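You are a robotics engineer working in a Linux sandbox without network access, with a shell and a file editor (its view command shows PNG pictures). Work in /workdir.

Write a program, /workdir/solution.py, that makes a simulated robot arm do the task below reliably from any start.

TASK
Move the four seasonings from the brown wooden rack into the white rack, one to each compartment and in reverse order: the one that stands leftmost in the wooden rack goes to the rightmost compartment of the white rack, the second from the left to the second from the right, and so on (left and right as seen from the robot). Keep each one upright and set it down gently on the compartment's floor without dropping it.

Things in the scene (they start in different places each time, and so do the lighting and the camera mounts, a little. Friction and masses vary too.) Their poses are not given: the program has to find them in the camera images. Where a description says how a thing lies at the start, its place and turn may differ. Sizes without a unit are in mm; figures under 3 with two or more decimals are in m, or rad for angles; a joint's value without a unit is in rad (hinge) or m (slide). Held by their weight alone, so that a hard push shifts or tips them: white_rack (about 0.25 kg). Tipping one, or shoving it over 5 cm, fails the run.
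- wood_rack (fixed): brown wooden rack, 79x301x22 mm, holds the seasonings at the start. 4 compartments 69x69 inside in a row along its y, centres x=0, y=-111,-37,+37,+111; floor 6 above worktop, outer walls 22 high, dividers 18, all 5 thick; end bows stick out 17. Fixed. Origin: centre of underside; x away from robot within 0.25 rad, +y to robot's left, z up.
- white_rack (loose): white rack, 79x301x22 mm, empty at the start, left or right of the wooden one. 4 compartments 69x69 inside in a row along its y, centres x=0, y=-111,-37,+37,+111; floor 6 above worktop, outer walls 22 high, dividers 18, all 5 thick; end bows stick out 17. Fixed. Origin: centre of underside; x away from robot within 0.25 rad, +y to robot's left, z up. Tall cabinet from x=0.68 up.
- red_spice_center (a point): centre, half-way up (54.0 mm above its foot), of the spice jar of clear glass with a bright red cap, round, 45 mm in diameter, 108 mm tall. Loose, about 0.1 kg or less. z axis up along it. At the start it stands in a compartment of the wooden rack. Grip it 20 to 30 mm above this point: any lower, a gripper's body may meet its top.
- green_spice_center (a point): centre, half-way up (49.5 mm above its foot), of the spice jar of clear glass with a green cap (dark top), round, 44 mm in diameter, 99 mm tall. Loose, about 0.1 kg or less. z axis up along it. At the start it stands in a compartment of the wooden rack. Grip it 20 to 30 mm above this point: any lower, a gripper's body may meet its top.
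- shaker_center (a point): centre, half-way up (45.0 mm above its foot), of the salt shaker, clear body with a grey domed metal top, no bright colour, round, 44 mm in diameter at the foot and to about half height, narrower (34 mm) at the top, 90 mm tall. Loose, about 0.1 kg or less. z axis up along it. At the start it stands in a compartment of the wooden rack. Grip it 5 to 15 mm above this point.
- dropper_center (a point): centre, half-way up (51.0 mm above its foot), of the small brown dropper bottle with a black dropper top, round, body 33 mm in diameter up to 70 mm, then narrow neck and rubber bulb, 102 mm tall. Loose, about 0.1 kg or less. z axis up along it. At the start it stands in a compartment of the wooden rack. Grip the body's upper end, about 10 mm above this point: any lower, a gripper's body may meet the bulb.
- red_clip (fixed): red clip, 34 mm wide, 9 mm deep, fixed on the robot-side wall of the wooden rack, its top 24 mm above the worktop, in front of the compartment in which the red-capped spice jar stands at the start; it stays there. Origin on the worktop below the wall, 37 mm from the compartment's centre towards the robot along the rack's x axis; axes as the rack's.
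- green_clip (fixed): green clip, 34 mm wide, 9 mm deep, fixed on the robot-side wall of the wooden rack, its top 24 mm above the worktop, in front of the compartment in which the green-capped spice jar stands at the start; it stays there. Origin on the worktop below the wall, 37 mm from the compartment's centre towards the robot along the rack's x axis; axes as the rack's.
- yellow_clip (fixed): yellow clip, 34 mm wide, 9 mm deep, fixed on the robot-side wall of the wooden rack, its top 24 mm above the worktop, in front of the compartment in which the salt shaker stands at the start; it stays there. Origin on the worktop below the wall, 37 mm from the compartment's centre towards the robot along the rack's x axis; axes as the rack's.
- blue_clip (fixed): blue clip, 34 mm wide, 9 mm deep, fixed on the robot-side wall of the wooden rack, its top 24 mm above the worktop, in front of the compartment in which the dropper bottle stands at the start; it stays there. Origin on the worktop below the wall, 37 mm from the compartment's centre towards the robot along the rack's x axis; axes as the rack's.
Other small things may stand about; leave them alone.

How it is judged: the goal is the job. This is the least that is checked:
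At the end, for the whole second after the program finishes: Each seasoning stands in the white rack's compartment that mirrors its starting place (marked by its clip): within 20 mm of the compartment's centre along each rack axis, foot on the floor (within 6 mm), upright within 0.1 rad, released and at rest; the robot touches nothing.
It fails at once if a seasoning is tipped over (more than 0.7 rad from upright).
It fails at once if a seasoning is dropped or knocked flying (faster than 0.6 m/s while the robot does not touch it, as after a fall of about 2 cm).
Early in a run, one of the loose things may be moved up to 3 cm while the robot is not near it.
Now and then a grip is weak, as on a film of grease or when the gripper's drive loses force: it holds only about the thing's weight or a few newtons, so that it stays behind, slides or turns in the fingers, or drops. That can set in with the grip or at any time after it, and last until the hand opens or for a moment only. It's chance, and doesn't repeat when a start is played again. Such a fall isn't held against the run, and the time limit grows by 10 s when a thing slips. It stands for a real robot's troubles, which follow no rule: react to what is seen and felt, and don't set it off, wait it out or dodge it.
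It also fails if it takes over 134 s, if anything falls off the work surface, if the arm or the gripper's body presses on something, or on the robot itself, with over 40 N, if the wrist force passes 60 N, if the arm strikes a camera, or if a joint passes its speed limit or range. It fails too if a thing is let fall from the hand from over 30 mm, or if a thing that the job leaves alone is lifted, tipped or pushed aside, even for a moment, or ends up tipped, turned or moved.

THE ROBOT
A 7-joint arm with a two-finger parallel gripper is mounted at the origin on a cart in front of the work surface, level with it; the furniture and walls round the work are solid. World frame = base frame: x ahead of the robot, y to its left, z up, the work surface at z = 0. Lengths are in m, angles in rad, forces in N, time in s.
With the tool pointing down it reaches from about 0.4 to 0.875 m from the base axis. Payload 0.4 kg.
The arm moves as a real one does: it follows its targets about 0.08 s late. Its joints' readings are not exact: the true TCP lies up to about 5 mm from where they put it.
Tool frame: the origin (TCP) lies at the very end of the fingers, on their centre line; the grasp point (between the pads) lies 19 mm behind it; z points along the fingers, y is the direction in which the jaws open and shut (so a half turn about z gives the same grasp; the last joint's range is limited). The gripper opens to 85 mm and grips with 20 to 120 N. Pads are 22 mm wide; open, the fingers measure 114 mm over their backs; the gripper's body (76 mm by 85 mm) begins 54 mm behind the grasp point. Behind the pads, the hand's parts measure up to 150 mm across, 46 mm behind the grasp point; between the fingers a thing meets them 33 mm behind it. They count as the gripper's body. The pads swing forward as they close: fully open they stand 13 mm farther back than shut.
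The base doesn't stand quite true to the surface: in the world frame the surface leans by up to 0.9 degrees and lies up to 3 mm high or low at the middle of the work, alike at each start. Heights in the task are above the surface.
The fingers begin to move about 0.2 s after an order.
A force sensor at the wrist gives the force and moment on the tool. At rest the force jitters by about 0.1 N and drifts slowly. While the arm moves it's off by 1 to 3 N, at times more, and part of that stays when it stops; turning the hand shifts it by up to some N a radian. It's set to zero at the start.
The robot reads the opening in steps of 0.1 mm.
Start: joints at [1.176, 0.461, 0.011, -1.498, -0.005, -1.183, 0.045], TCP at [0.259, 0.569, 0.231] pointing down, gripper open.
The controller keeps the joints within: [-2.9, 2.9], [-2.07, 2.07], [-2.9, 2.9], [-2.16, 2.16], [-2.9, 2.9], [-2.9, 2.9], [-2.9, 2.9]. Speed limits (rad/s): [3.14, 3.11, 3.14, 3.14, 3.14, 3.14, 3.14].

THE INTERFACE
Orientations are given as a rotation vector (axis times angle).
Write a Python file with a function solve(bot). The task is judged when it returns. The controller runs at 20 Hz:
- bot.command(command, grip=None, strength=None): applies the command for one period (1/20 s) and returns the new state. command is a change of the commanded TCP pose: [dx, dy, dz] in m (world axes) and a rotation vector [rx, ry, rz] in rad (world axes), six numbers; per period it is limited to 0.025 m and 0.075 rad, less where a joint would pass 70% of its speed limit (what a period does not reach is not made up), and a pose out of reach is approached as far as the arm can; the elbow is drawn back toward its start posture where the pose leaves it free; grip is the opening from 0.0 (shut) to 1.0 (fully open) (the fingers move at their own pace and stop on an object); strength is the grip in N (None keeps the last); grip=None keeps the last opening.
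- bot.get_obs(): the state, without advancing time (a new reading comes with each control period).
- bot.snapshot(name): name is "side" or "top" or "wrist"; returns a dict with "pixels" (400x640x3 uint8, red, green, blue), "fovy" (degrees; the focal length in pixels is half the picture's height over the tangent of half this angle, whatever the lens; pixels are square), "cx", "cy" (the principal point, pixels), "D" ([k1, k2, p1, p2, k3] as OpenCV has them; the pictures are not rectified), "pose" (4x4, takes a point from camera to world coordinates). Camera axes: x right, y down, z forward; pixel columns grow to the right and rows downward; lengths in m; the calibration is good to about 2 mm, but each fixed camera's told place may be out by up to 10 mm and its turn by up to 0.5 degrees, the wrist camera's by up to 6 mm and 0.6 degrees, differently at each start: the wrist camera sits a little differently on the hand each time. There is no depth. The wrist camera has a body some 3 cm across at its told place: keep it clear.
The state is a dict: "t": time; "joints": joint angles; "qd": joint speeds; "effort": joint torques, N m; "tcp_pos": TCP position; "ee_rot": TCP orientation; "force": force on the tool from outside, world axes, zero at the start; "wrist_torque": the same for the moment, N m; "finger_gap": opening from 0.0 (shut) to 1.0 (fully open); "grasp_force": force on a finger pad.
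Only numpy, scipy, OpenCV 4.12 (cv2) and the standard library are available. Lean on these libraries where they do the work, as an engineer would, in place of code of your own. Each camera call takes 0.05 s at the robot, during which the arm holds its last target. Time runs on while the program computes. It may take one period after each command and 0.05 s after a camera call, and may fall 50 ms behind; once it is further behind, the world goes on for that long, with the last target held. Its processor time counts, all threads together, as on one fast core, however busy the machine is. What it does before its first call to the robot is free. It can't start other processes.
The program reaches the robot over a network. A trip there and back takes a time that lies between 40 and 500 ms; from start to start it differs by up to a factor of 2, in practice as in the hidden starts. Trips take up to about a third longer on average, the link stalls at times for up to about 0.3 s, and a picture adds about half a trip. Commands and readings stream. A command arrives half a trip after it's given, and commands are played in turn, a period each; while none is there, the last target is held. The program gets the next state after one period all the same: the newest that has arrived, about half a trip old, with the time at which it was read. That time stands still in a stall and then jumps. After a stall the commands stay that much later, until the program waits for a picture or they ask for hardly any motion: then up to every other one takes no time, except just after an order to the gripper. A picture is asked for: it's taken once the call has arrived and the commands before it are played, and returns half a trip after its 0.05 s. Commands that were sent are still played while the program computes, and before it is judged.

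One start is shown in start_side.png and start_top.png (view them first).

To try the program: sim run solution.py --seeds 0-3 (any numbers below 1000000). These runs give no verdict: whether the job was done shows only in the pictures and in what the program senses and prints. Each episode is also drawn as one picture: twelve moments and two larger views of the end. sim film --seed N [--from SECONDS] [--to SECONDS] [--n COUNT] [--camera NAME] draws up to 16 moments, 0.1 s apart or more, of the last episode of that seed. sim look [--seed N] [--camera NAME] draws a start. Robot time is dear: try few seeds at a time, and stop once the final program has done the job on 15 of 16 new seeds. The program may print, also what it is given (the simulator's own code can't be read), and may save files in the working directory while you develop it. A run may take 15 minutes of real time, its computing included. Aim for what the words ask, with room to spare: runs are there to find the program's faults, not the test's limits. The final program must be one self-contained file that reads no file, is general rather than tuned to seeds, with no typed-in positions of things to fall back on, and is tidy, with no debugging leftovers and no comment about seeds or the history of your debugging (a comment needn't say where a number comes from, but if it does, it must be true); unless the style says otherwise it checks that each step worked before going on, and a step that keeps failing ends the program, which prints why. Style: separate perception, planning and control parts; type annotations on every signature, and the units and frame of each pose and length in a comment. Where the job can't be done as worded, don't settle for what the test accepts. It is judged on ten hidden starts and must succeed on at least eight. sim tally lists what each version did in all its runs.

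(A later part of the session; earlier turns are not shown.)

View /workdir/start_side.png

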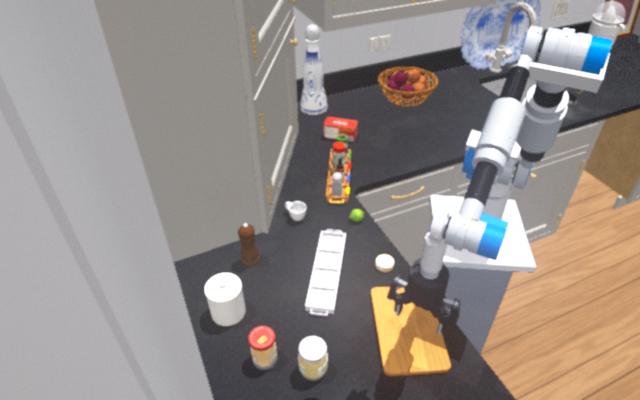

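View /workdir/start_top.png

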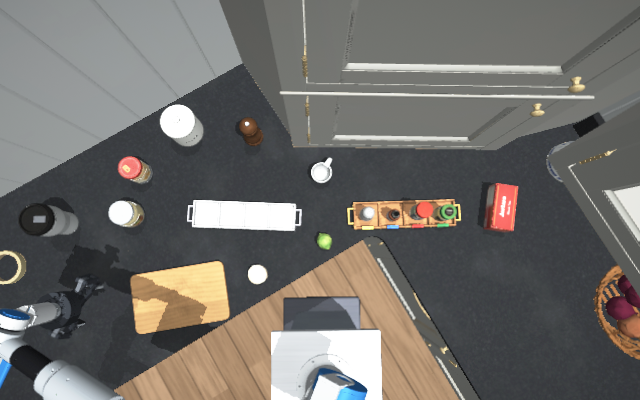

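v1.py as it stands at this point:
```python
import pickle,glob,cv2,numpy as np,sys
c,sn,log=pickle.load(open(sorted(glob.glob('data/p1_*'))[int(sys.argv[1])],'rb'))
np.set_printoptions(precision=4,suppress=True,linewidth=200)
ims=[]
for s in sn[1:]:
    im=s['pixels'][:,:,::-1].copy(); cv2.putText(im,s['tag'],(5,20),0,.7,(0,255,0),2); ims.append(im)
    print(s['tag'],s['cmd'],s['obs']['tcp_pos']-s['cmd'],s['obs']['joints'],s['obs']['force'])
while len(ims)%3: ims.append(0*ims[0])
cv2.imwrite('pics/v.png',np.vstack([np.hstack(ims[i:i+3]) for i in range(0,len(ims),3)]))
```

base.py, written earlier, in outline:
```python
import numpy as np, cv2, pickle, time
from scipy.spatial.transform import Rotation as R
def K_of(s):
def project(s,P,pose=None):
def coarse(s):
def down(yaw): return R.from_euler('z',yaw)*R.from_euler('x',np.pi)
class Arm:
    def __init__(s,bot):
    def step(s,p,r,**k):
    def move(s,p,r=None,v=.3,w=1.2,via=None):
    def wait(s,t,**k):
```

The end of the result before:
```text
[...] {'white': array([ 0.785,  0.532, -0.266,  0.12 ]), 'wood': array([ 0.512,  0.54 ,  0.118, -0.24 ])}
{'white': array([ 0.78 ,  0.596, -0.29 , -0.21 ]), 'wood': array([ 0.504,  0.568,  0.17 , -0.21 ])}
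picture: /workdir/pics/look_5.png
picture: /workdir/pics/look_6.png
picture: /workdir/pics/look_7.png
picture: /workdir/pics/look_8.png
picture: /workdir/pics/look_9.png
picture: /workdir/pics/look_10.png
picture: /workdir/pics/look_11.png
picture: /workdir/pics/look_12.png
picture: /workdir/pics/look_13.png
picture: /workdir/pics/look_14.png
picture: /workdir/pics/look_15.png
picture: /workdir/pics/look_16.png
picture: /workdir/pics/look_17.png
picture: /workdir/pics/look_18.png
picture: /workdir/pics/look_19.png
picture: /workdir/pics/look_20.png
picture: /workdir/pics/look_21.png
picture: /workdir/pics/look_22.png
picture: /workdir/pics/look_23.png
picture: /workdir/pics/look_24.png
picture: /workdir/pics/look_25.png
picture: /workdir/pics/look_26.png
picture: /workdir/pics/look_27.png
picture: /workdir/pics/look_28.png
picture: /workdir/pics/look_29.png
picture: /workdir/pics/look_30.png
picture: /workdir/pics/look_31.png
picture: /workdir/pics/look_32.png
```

```bash
cd /workdir; python3 - <<'E'
import cv2,numpy as np
ims=[cv2.imread(f'pics/look_{i}.png')[240:400,100:540] for i in range(5,21)]
ims=[(255*(i/255.)**.7).astype('u1') for i in ims]
cv2.imwrite('pics/v.png',np.vstack([np.hstack(ims[i:i+4]) for i in range(0,16,4)]))
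ims=[cv2.imread(f'pics/look_{i}.png')[90:310,90:570] for i in range(21,33)]
cv2.imwrite('pics/v2.png',np.vstack([np.hstack(ims[i:i+4]) for i in range(0,12,4)]))
E
cat base.py > probe1.py; cat >> probe1.py <<'E'
def solve(bot):
    a=Arm(bot); top=a.snap('top','top'); c=coarse(top); print(c); a.snap('start')
    assert min(c['wood'][1],c['white'][1])>.42
    for name in sorted(c,key=lambda n:-c[n][2]):
        _,x,y,yaw=c[name]
        a.move([x,y-.02,.24],down(yaw+np.pi/2)); a.snap(name+'+')
        a.move([x-.02,y,.2],down(yaw)); a.snap(name+'0')
        a.move([x,y+.02,.24],down(yaw-np.pi/2)); a.snap(name+'-')
        a.move([x,y,.24],down(0))
    _,x,y,yaw=c['wood']
    a.move([x,y,.24],down(yaw+np.pi/2))
    for k in (-.111,-.037,.037,.111):
        k-=.05
        a.move([x-k*np.sin(yaw),y+k*np.cos(yaw),.15]); a.snap('jar')
    a.move([x,y+.111,.14]); a.snap('jar')
    pickle.dump((c,a.snaps,a.log),open('data/p1_%d.pkl'%int(time.time()*1000),'wb'))
E
sim run probe1.py --seeds 0-1; python3 v1.py 1; cp pics/v.png pics/v3.png;  python3 v1.py 2; cp pics/v.png pics/v4.png;
python3 - <<'E'
import cv2,numpy as np
ims=[cv2.imread(f'/workdir/pics/look_{i}.png')[240:400,100:540] for i in range(5,21)]
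ims=[(255*(i/255.)**.7).astype('u1') for i in ims]
cv2.imwrite('/workdir/pics/v.png',np.vstack([np.hstack(ims[i:i+4]) for i in range(0,16,4)]))
E
```

View /workdir/pics/v.png

View /workdir/pics/v2.png

View /workdir/pics/v3.png

View /workdir/pics/v4.png

```text
seed 0: ran (31.72 s, 0.29 s of it while the program computed)
  peaks (forces smoothed over 0.04 s; joint_speed as a share of its limit): {'wrist_N': 1.49, 'joint_speed': 0.54}
  printed:
    {'white': (np.float32(0.7851263), np.float64(0.5320000000000003), np.float64(-0.2659999999999997), np.float64(0.11999999999999955)), 'wood': (np.float32(0.51797646), np.float64(0.5400000000000003), np.float64(0.11800000000000066), np.float64(-0.2400000000000001))}
seed 1: ran (30.82 s, 0.31 s of it while the program computed)
  peaks (forces smoothed over 0.04 s; joint_speed as a share of its limit): {'wrist_N': 1.05, 'joint_speed': 0.52}
  printed:
    {'white': (np.float32(0.8010772), np.float64(0.49200000000000016), np.float64(0.2660000000000008), np.float64(-0.060000000000000275)), 'wood': (np.float32(0.52239114), np.float64(0.48800000000000016), np.float64(-0.25399999999999967), np.float64(0.23999999999999938))}
seed 0 drawn, picture: /workdir/pics/film_9_0.png
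seed 1 drawn, picture: /workdir/pics/film_9_1.png
2 run
start [0.2585 0.5686 0.2305] [0. 0. 0.] [ 1.1762  0.4612  0.0116 -1.4991 -0.0054 -1.1828  0.045 ] [-0.0633 -0.0719 -0.0577]
white+ [0.492 0.246 0.24 ] [-0.0002  0.0005  0.0008] [ 0.5887  0.3281 -0.1    -1.6735  0.0385 -1.1407 -1.0323] [ 0.3462  0.7878 -0.3083]
white0 [0.472 0.266 0.2  ] [-0.0002  0.0007 -0.0015] [ 0.7488  0.3879 -0.2373 -1.7148  0.1008 -1.054   0.5381] [-1.0213  0.4159 -0.1928]
white- [0.492 0.286 0.24 ] [ 0.0007  0.0009 -0.0005] [ 0.7967  0.4173 -0.2988 -1.5808  0.1284 -1.1662  2.1019] [-1.3937  1.2519  0.0619]
wood+ [ 0.488 -0.274  0.24 ] [0.0002 0.0006 0.0009] [-0.416   0.3398 -0.0635 -1.6545  0.0246 -1.1486 -2.2973] [0.1489 0.5498 0.2048]
wood0 [ 0.468 -0.254  0.2  ] [ 0.0003  0.0009 -0.0012] [-0.2625  0.368  -0.2324 -1.7408  0.0965 -1.0465 -0.7687] [-0.7693 -0.1833  0.4742]
wood- [ 0.488 -0.234  0.24 ] [ 0.0009  0.0003 -0.    ] [-0.1608  0.3599 -0.3013 -1.6581  0.1135 -1.1414  0.8394] [-0.7973  0.8465  0.0684]
jar [ 0.5263 -0.4104  0.15  ] [-0.0015 -0.0017  0.0005] [-0.6885  0.6023  0.0906 -1.4683 -0.0585 -1.0752 -2.3933] [ 0.4349  0.5112 -0.028 ]
jar [ 0.5087 -0.3385  0.15  ] [-0.0001 -0.0001  0.0013] [-0.5848  0.5043  0.0523 -1.63   -0.0289 -1.0082 -2.3324] [ 0.7537  0.3401 -0.2698]
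jar [ 0.4911 -0.2666  0.15  ] [-0.0006  0.0002  0.0016] [-0.4699  0.4158  0.0216 -1.7701 -0.0095 -0.9556 -2.2533] [0.3365 0.2598 0.1139]
jar [ 0.4735 -0.1947  0.15  ] [-0.0006  0.0001  0.0019] [-0.3403  0.3371 -0.0017 -1.8878  0.0021 -0.9156 -2.1518] [0.8461 0.3328 0.053 ]
jar [ 0.488 -0.143  0.14 ] [-0.0002  0.0004  0.0004] [-0.2323  0.3489 -0.0031 -1.9036  0.0017 -0.8906 -2.0477] [ 0.2923  0.5358 -0.0357]
start [0.2585 0.5686 0.2305] [0. 0. 0.] [ 1.1762  0.4612  0.0116 -1.4991 -0.0054 -1.1828  0.045 ] [-0.0211 -0.0049 -0.0906]
wood+ [0.54  0.098 0.24 ] [0.0008 0.0009 0.0002] [ 0.3535  0.3413 -0.161  -1.6631  0.0609 -1.1421 -1.1551] [-0.289   0.2497 -0.1662]
wood0 [0.52  0.118 0.2  ] [-0.0001  0.0006 -0.001 ] [ 0.4878  0.379  -0.271  -1.7314  0.1131 -1.0487  0.4184] [ 0.744  -0.702   0.0498]
wood- [0.54  0.138 0.24 ] [ 0.0009  0.0008 -0.0002] [ 0.5397  0.3984 -0.3173 -1.6095  0.1307 -1.1573  2.0035] [-0.4365 -2.4294 -0.073 ]
white+ [ 0.532 -0.286  0.24 ] [ 0.     -0.0001  0.0009] [-0.495   0.4045  0.0579 -1.556  -0.0235 -1.1821 -2.1237] [-0.801  -0.1961 -0.1229]
white0 [ 0.512 -0.266  0.2  ] [ 0.0002  0.0009 -0.002 ] [-0.3002  0.4395 -0.1779 -1.6323  0.0859 -1.081  -0.6222] [ 0.6013 -0.5966 -0.5682]
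white- [ 0.532 -0.246  0.24 ] [ 0.0009  0.0004 -0.0005] [-0.1906  0.4412 -0.2695 -1.5415  0.1217 -1.1769  0.9683] [ 0.0236 -1.852   0.1056]
jar [ 0.5017 -0.0384  0.15  ] [-0.0009 -0.0003  0.0003] [-0.0757  0.3146  0.0573 -1.9222 -0.0208 -0.9067 -1.3375] [-0.3144  0.3    -0.129 ]
jar [0.5193 0.0335 0.15  ] [0.0003 0.0001 0.0008] [ 0.0722  0.3463  0.0494 -1.8751 -0.0203 -0.9199 -1.1995] [-0.4832  0.1061 -0.245 ]
jar [0.5369 0.1054 0.15  ] [0.0003 0.0002 0.0011] [ 0.2026  0.393   0.0469 -1.805  -0.0215 -0.9428 -1.0721] [-0.5884  0.121   0.0929]
jar [0.5545 0.1773 0.15  ] [0.0003 0.0003 0.0006] [ 0.3149  0.4548  0.0498 -1.711  -0.0258 -0.9759 -0.9566] [-0.4938 -0.1984  0.0033]
jar [0.54  0.229 0.14 ] [0.0002 0.0011 0.0009] [ 0.412   0.4751  0.0442 -1.7054 -0.0238 -0.9603 -0.8673] [-0.5338 -0.0389  0.343 ]
```

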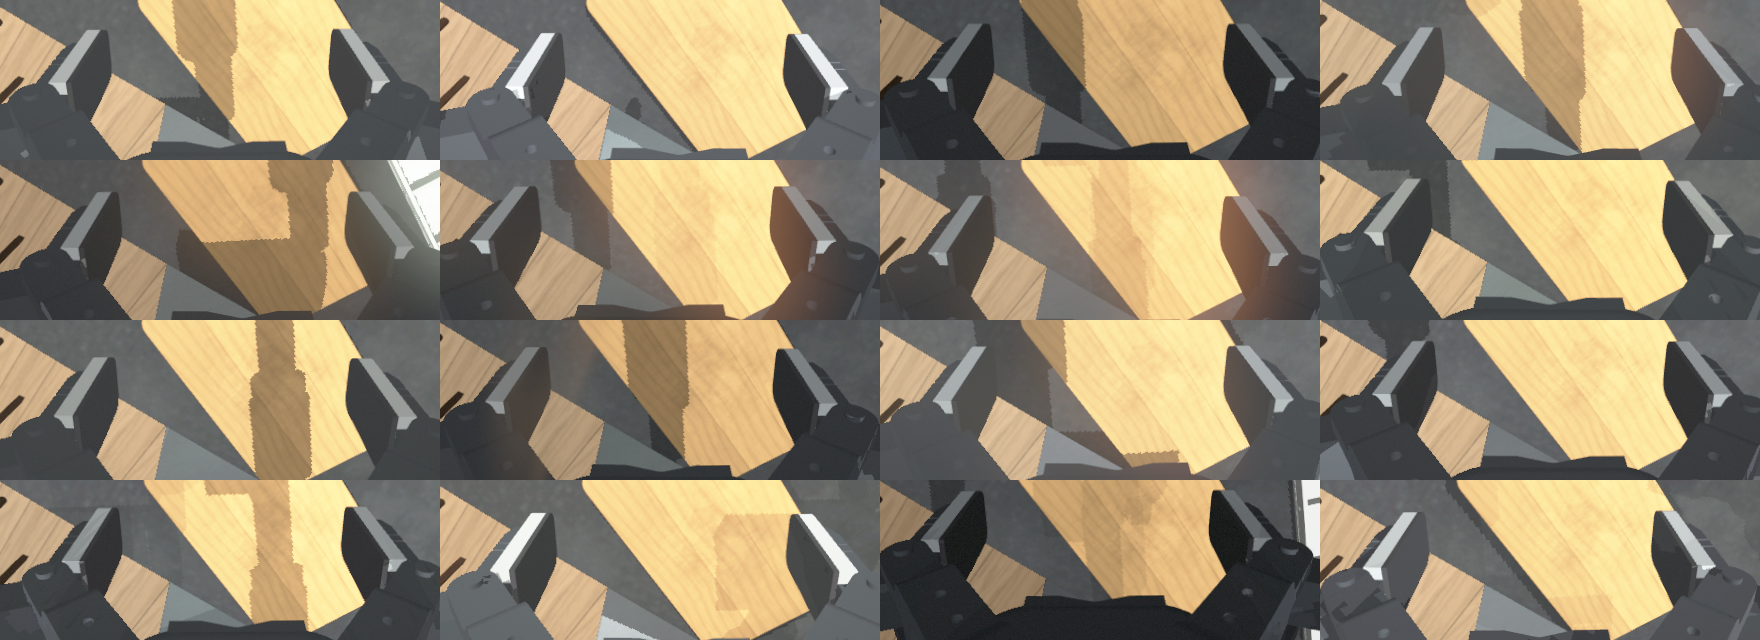

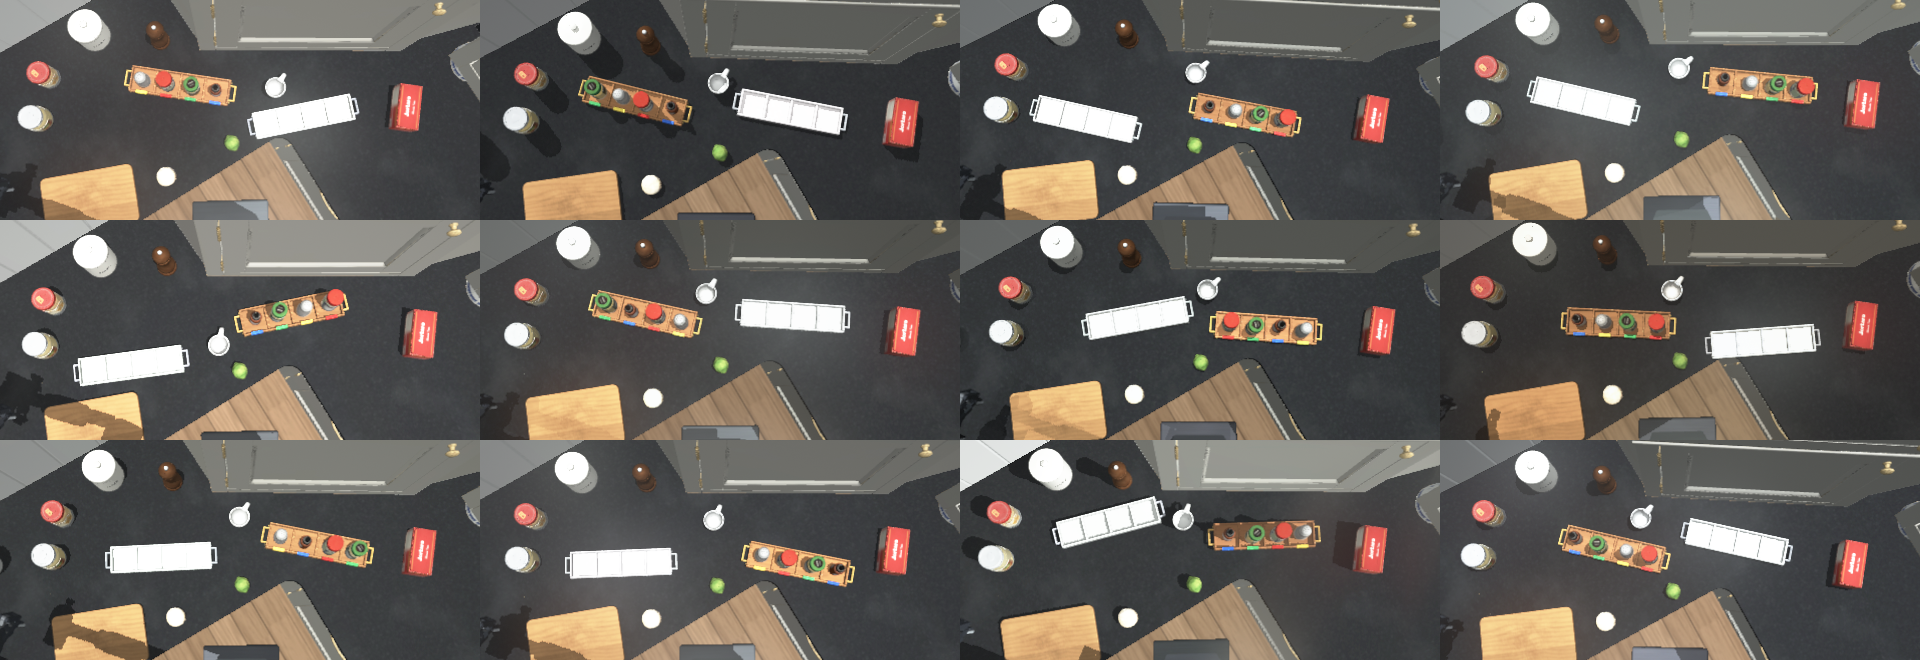

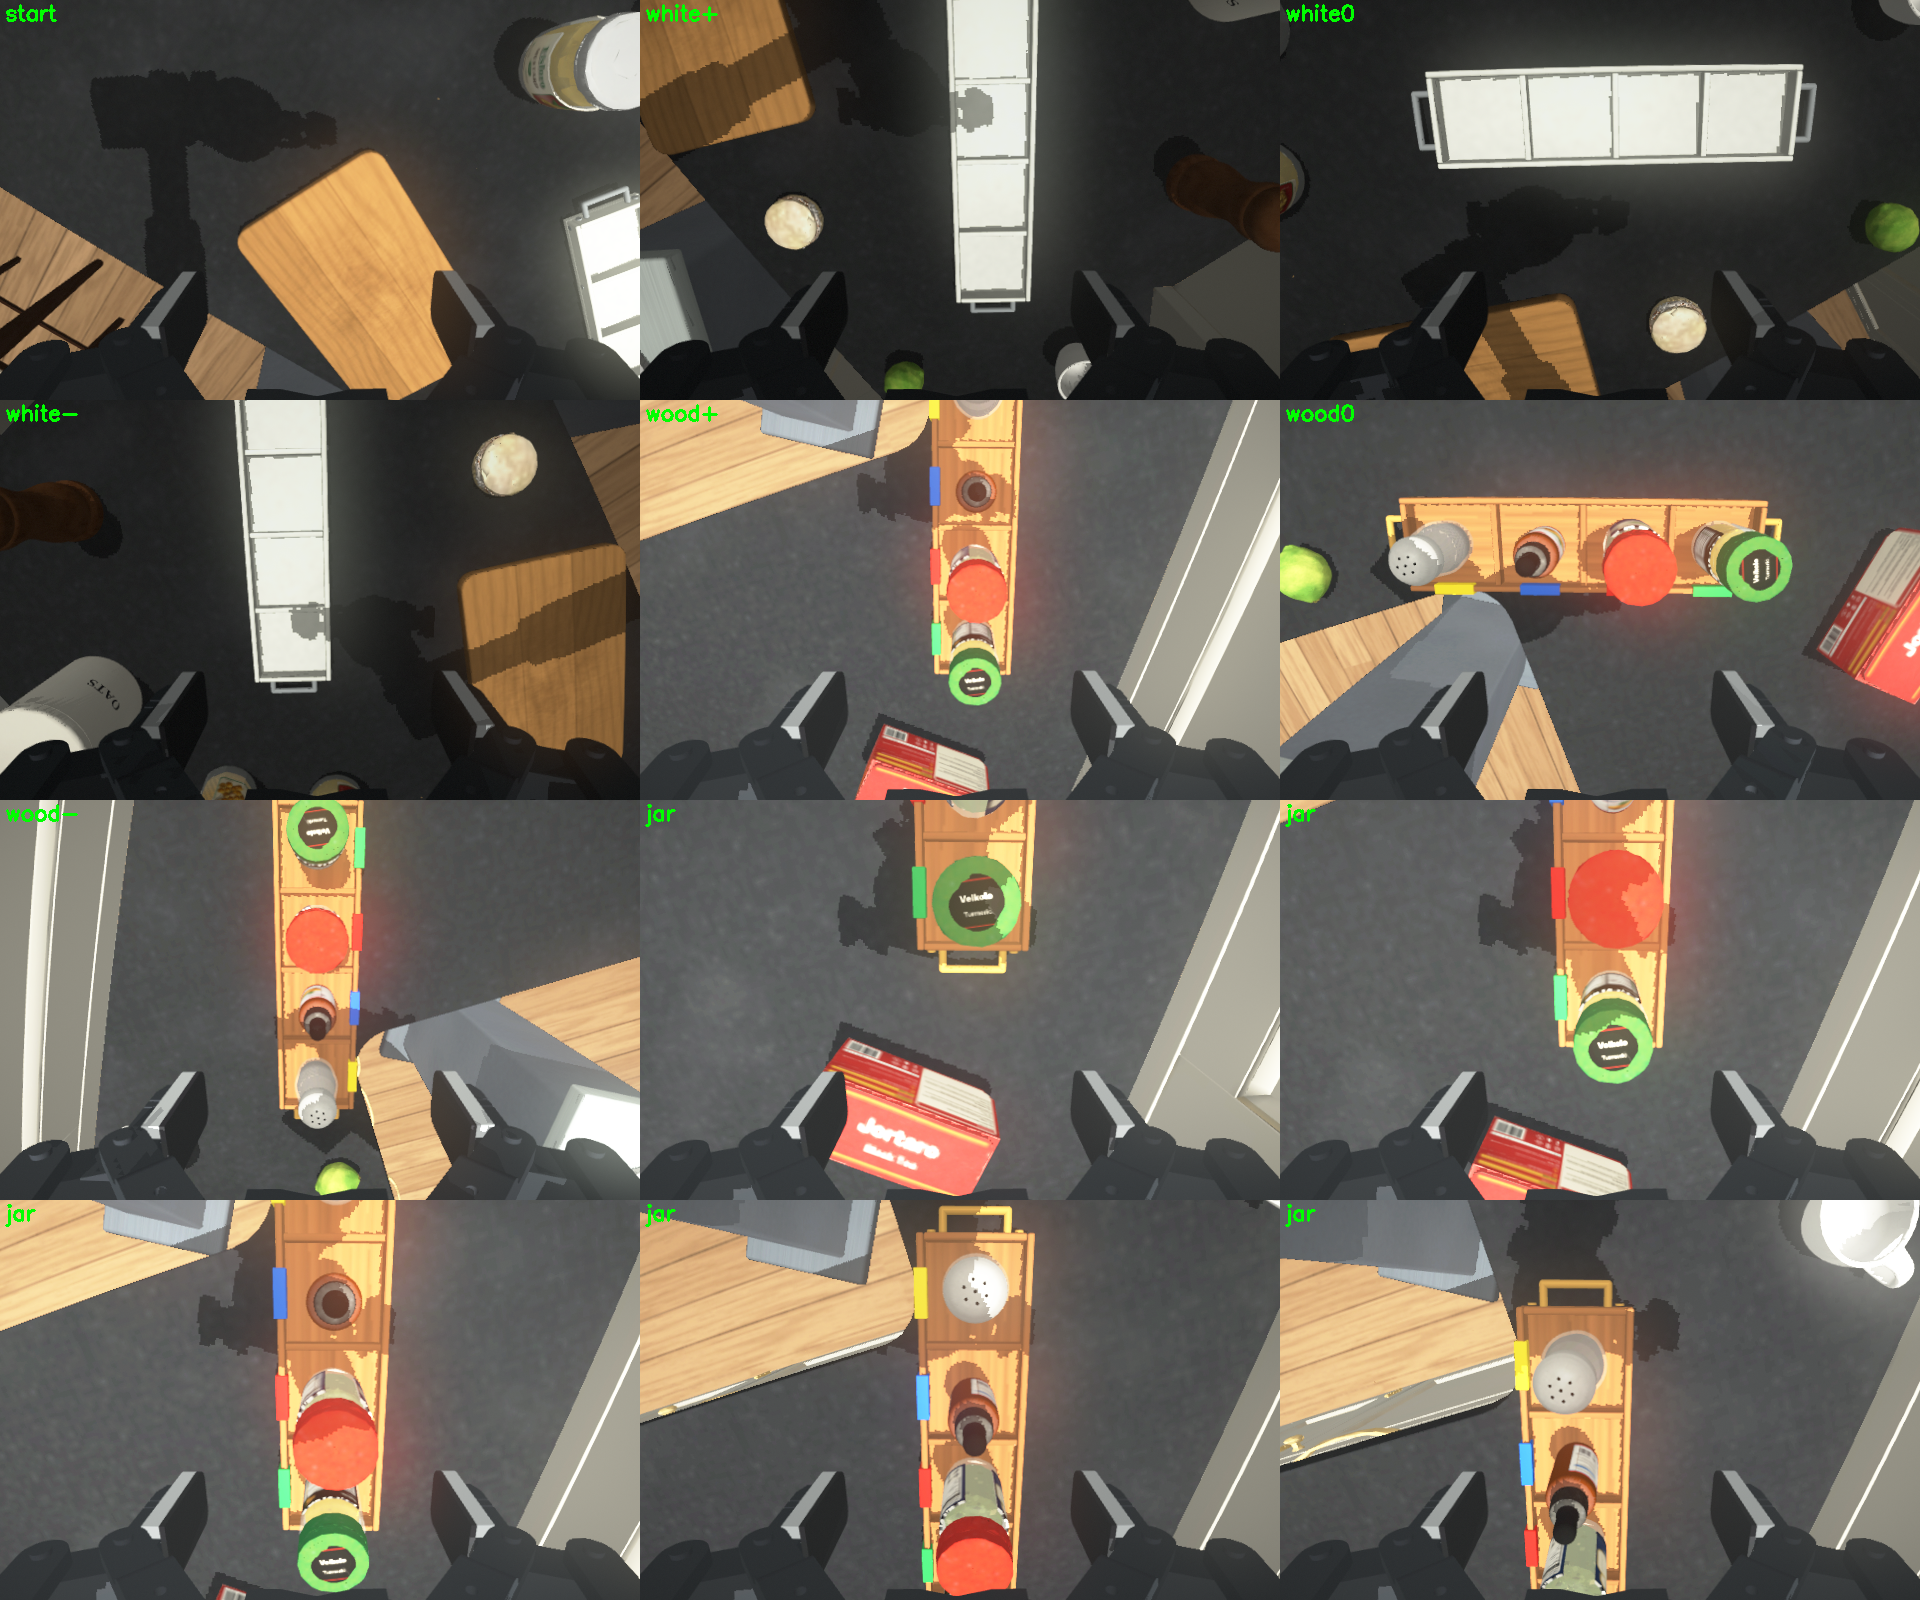

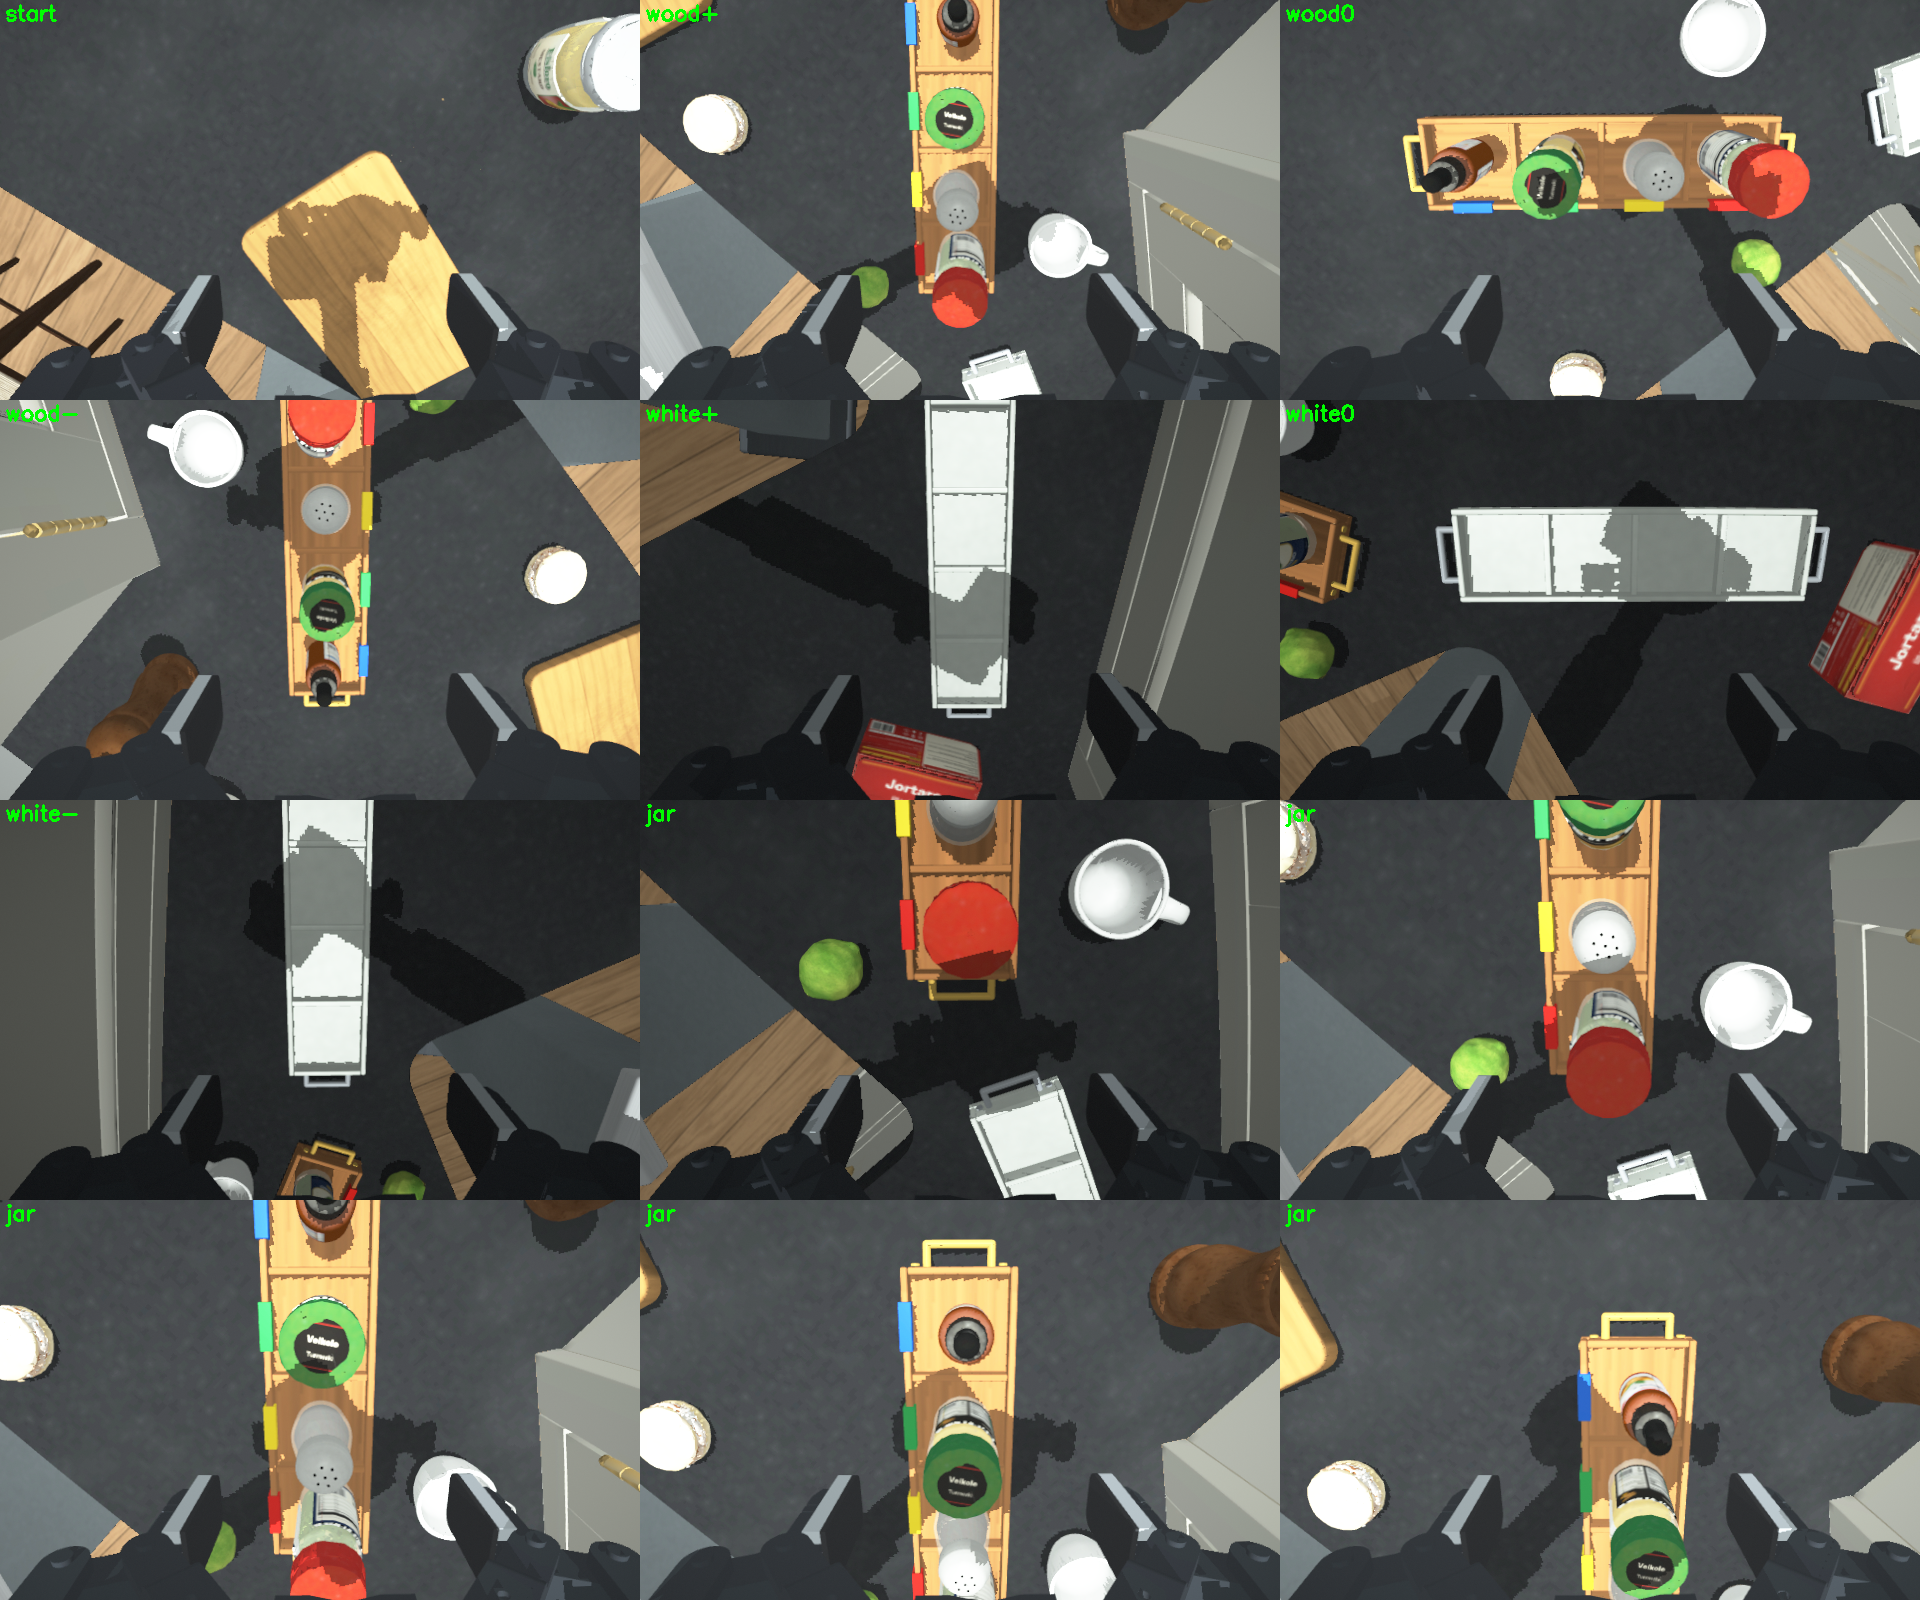

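```bash
cd /workdir; cat > m1.py <<'E'
import pickle,glob,cv2,numpy as np
from base import *
np.set_printoptions(precision=4,suppress=True,linewidth=200)
D=[pickle.load(open(f,'rb')) for f in sorted(glob.glob('data/p1_*'))]
def bp(s,uv,z):
    n=cv2.undistortPoints(np.array([[uv]],'f8'),K_of(s),np.array(s['D']))[0,0]; T=np.array(s['pose']); d=T[:3,:3]@np.r_[n,1]; return T[:3,3]+d*(z-T[2,3])/d[2]
sn=D[2][1]
print([s['tag'] for s in sn])
for i,uv in ((5,(480,180)),(5,(507,50)),(5,(440,340)),(7,(160,20)),(7,(152,280)),(8,(577,10)),(8,(588,290)),(9,(550,52)),(9,(555,290))): print(i,bp(sn[i],uv,0))
s=sn[1]; T=np.eye(4);T[:3,:3]=R.from_rotvec(s['obs']['ee_rot']).as_matrix();T[:3,3]=s['obs']['tcp_pos']; print(np.linalg.inv(T)@s['pose'])
z=lambda im,x,y,w,h,f: cv2.resize(im[y:y+h,x:x+w,::-1],None,fx=f,fy=f,interpolation=cv2.INTER_CUBIC)
a=np.hstack([z(sn[3]['pixels'],110,95,440,150,4),z(sn[3]['pixels'],0,0,40,150,4)])
b=np.hstack([z(sn[1]['pixels'],130,255,120,120,4),z(sn[1]['pixels'],430,255,120,120,4),z(sn[11]['pixels'],270,75,120,120,4),z(sn[9]['pixels'],265,80,120,120,4)])
c=np.hstack([z(D[1][1][11]['pixels'],270,150,120,120,4),z(sn[10]['pixels'],265,190,120,120,4),z(sn[6]['pixels'],140,95,120,120,4),z(D[1][1][3]['pixels'],120,55,120,120,4)])
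cv2.imwrite('pics/v.png',np.vstack([a,b,c]))
E
python3 m1.py; sim look --seed 14 --camera side
```

View /workdir/pics/v.png

```text
['top', 'start', 'wood+', 'wood0', 'wood-', 'white+', 'white0', 'white-', 'jar', 'jar', 'jar', 'jar', 'jar']
5 [ 0.6949 -0.2855  0.    ]
5 [ 0.6921 -0.1574  0.    ]
5 [ 0.6942 -0.4816  0.    ]
7 [ 0.6998 -0.3609  0.    ]
7 [ 0.7075 -0.0902  0.    ]
8 [0.7084 0.042  0.    ]
8 [ 0.704 -0.189  0.   ]
9 [0.7043 0.0915 0.    ]
9 [ 0.6939 -0.1074  0.    ]
[[-0.0005 -0.9594 -0.2822  0.0722]
 [ 1.     -0.0005 -0.     -0.0011]
 [-0.0001 -0.2822  0.9594 -0.1423]
 [ 0.      0.      0.      1.    ]]
picture: /workdir/pics/look_33.png
```

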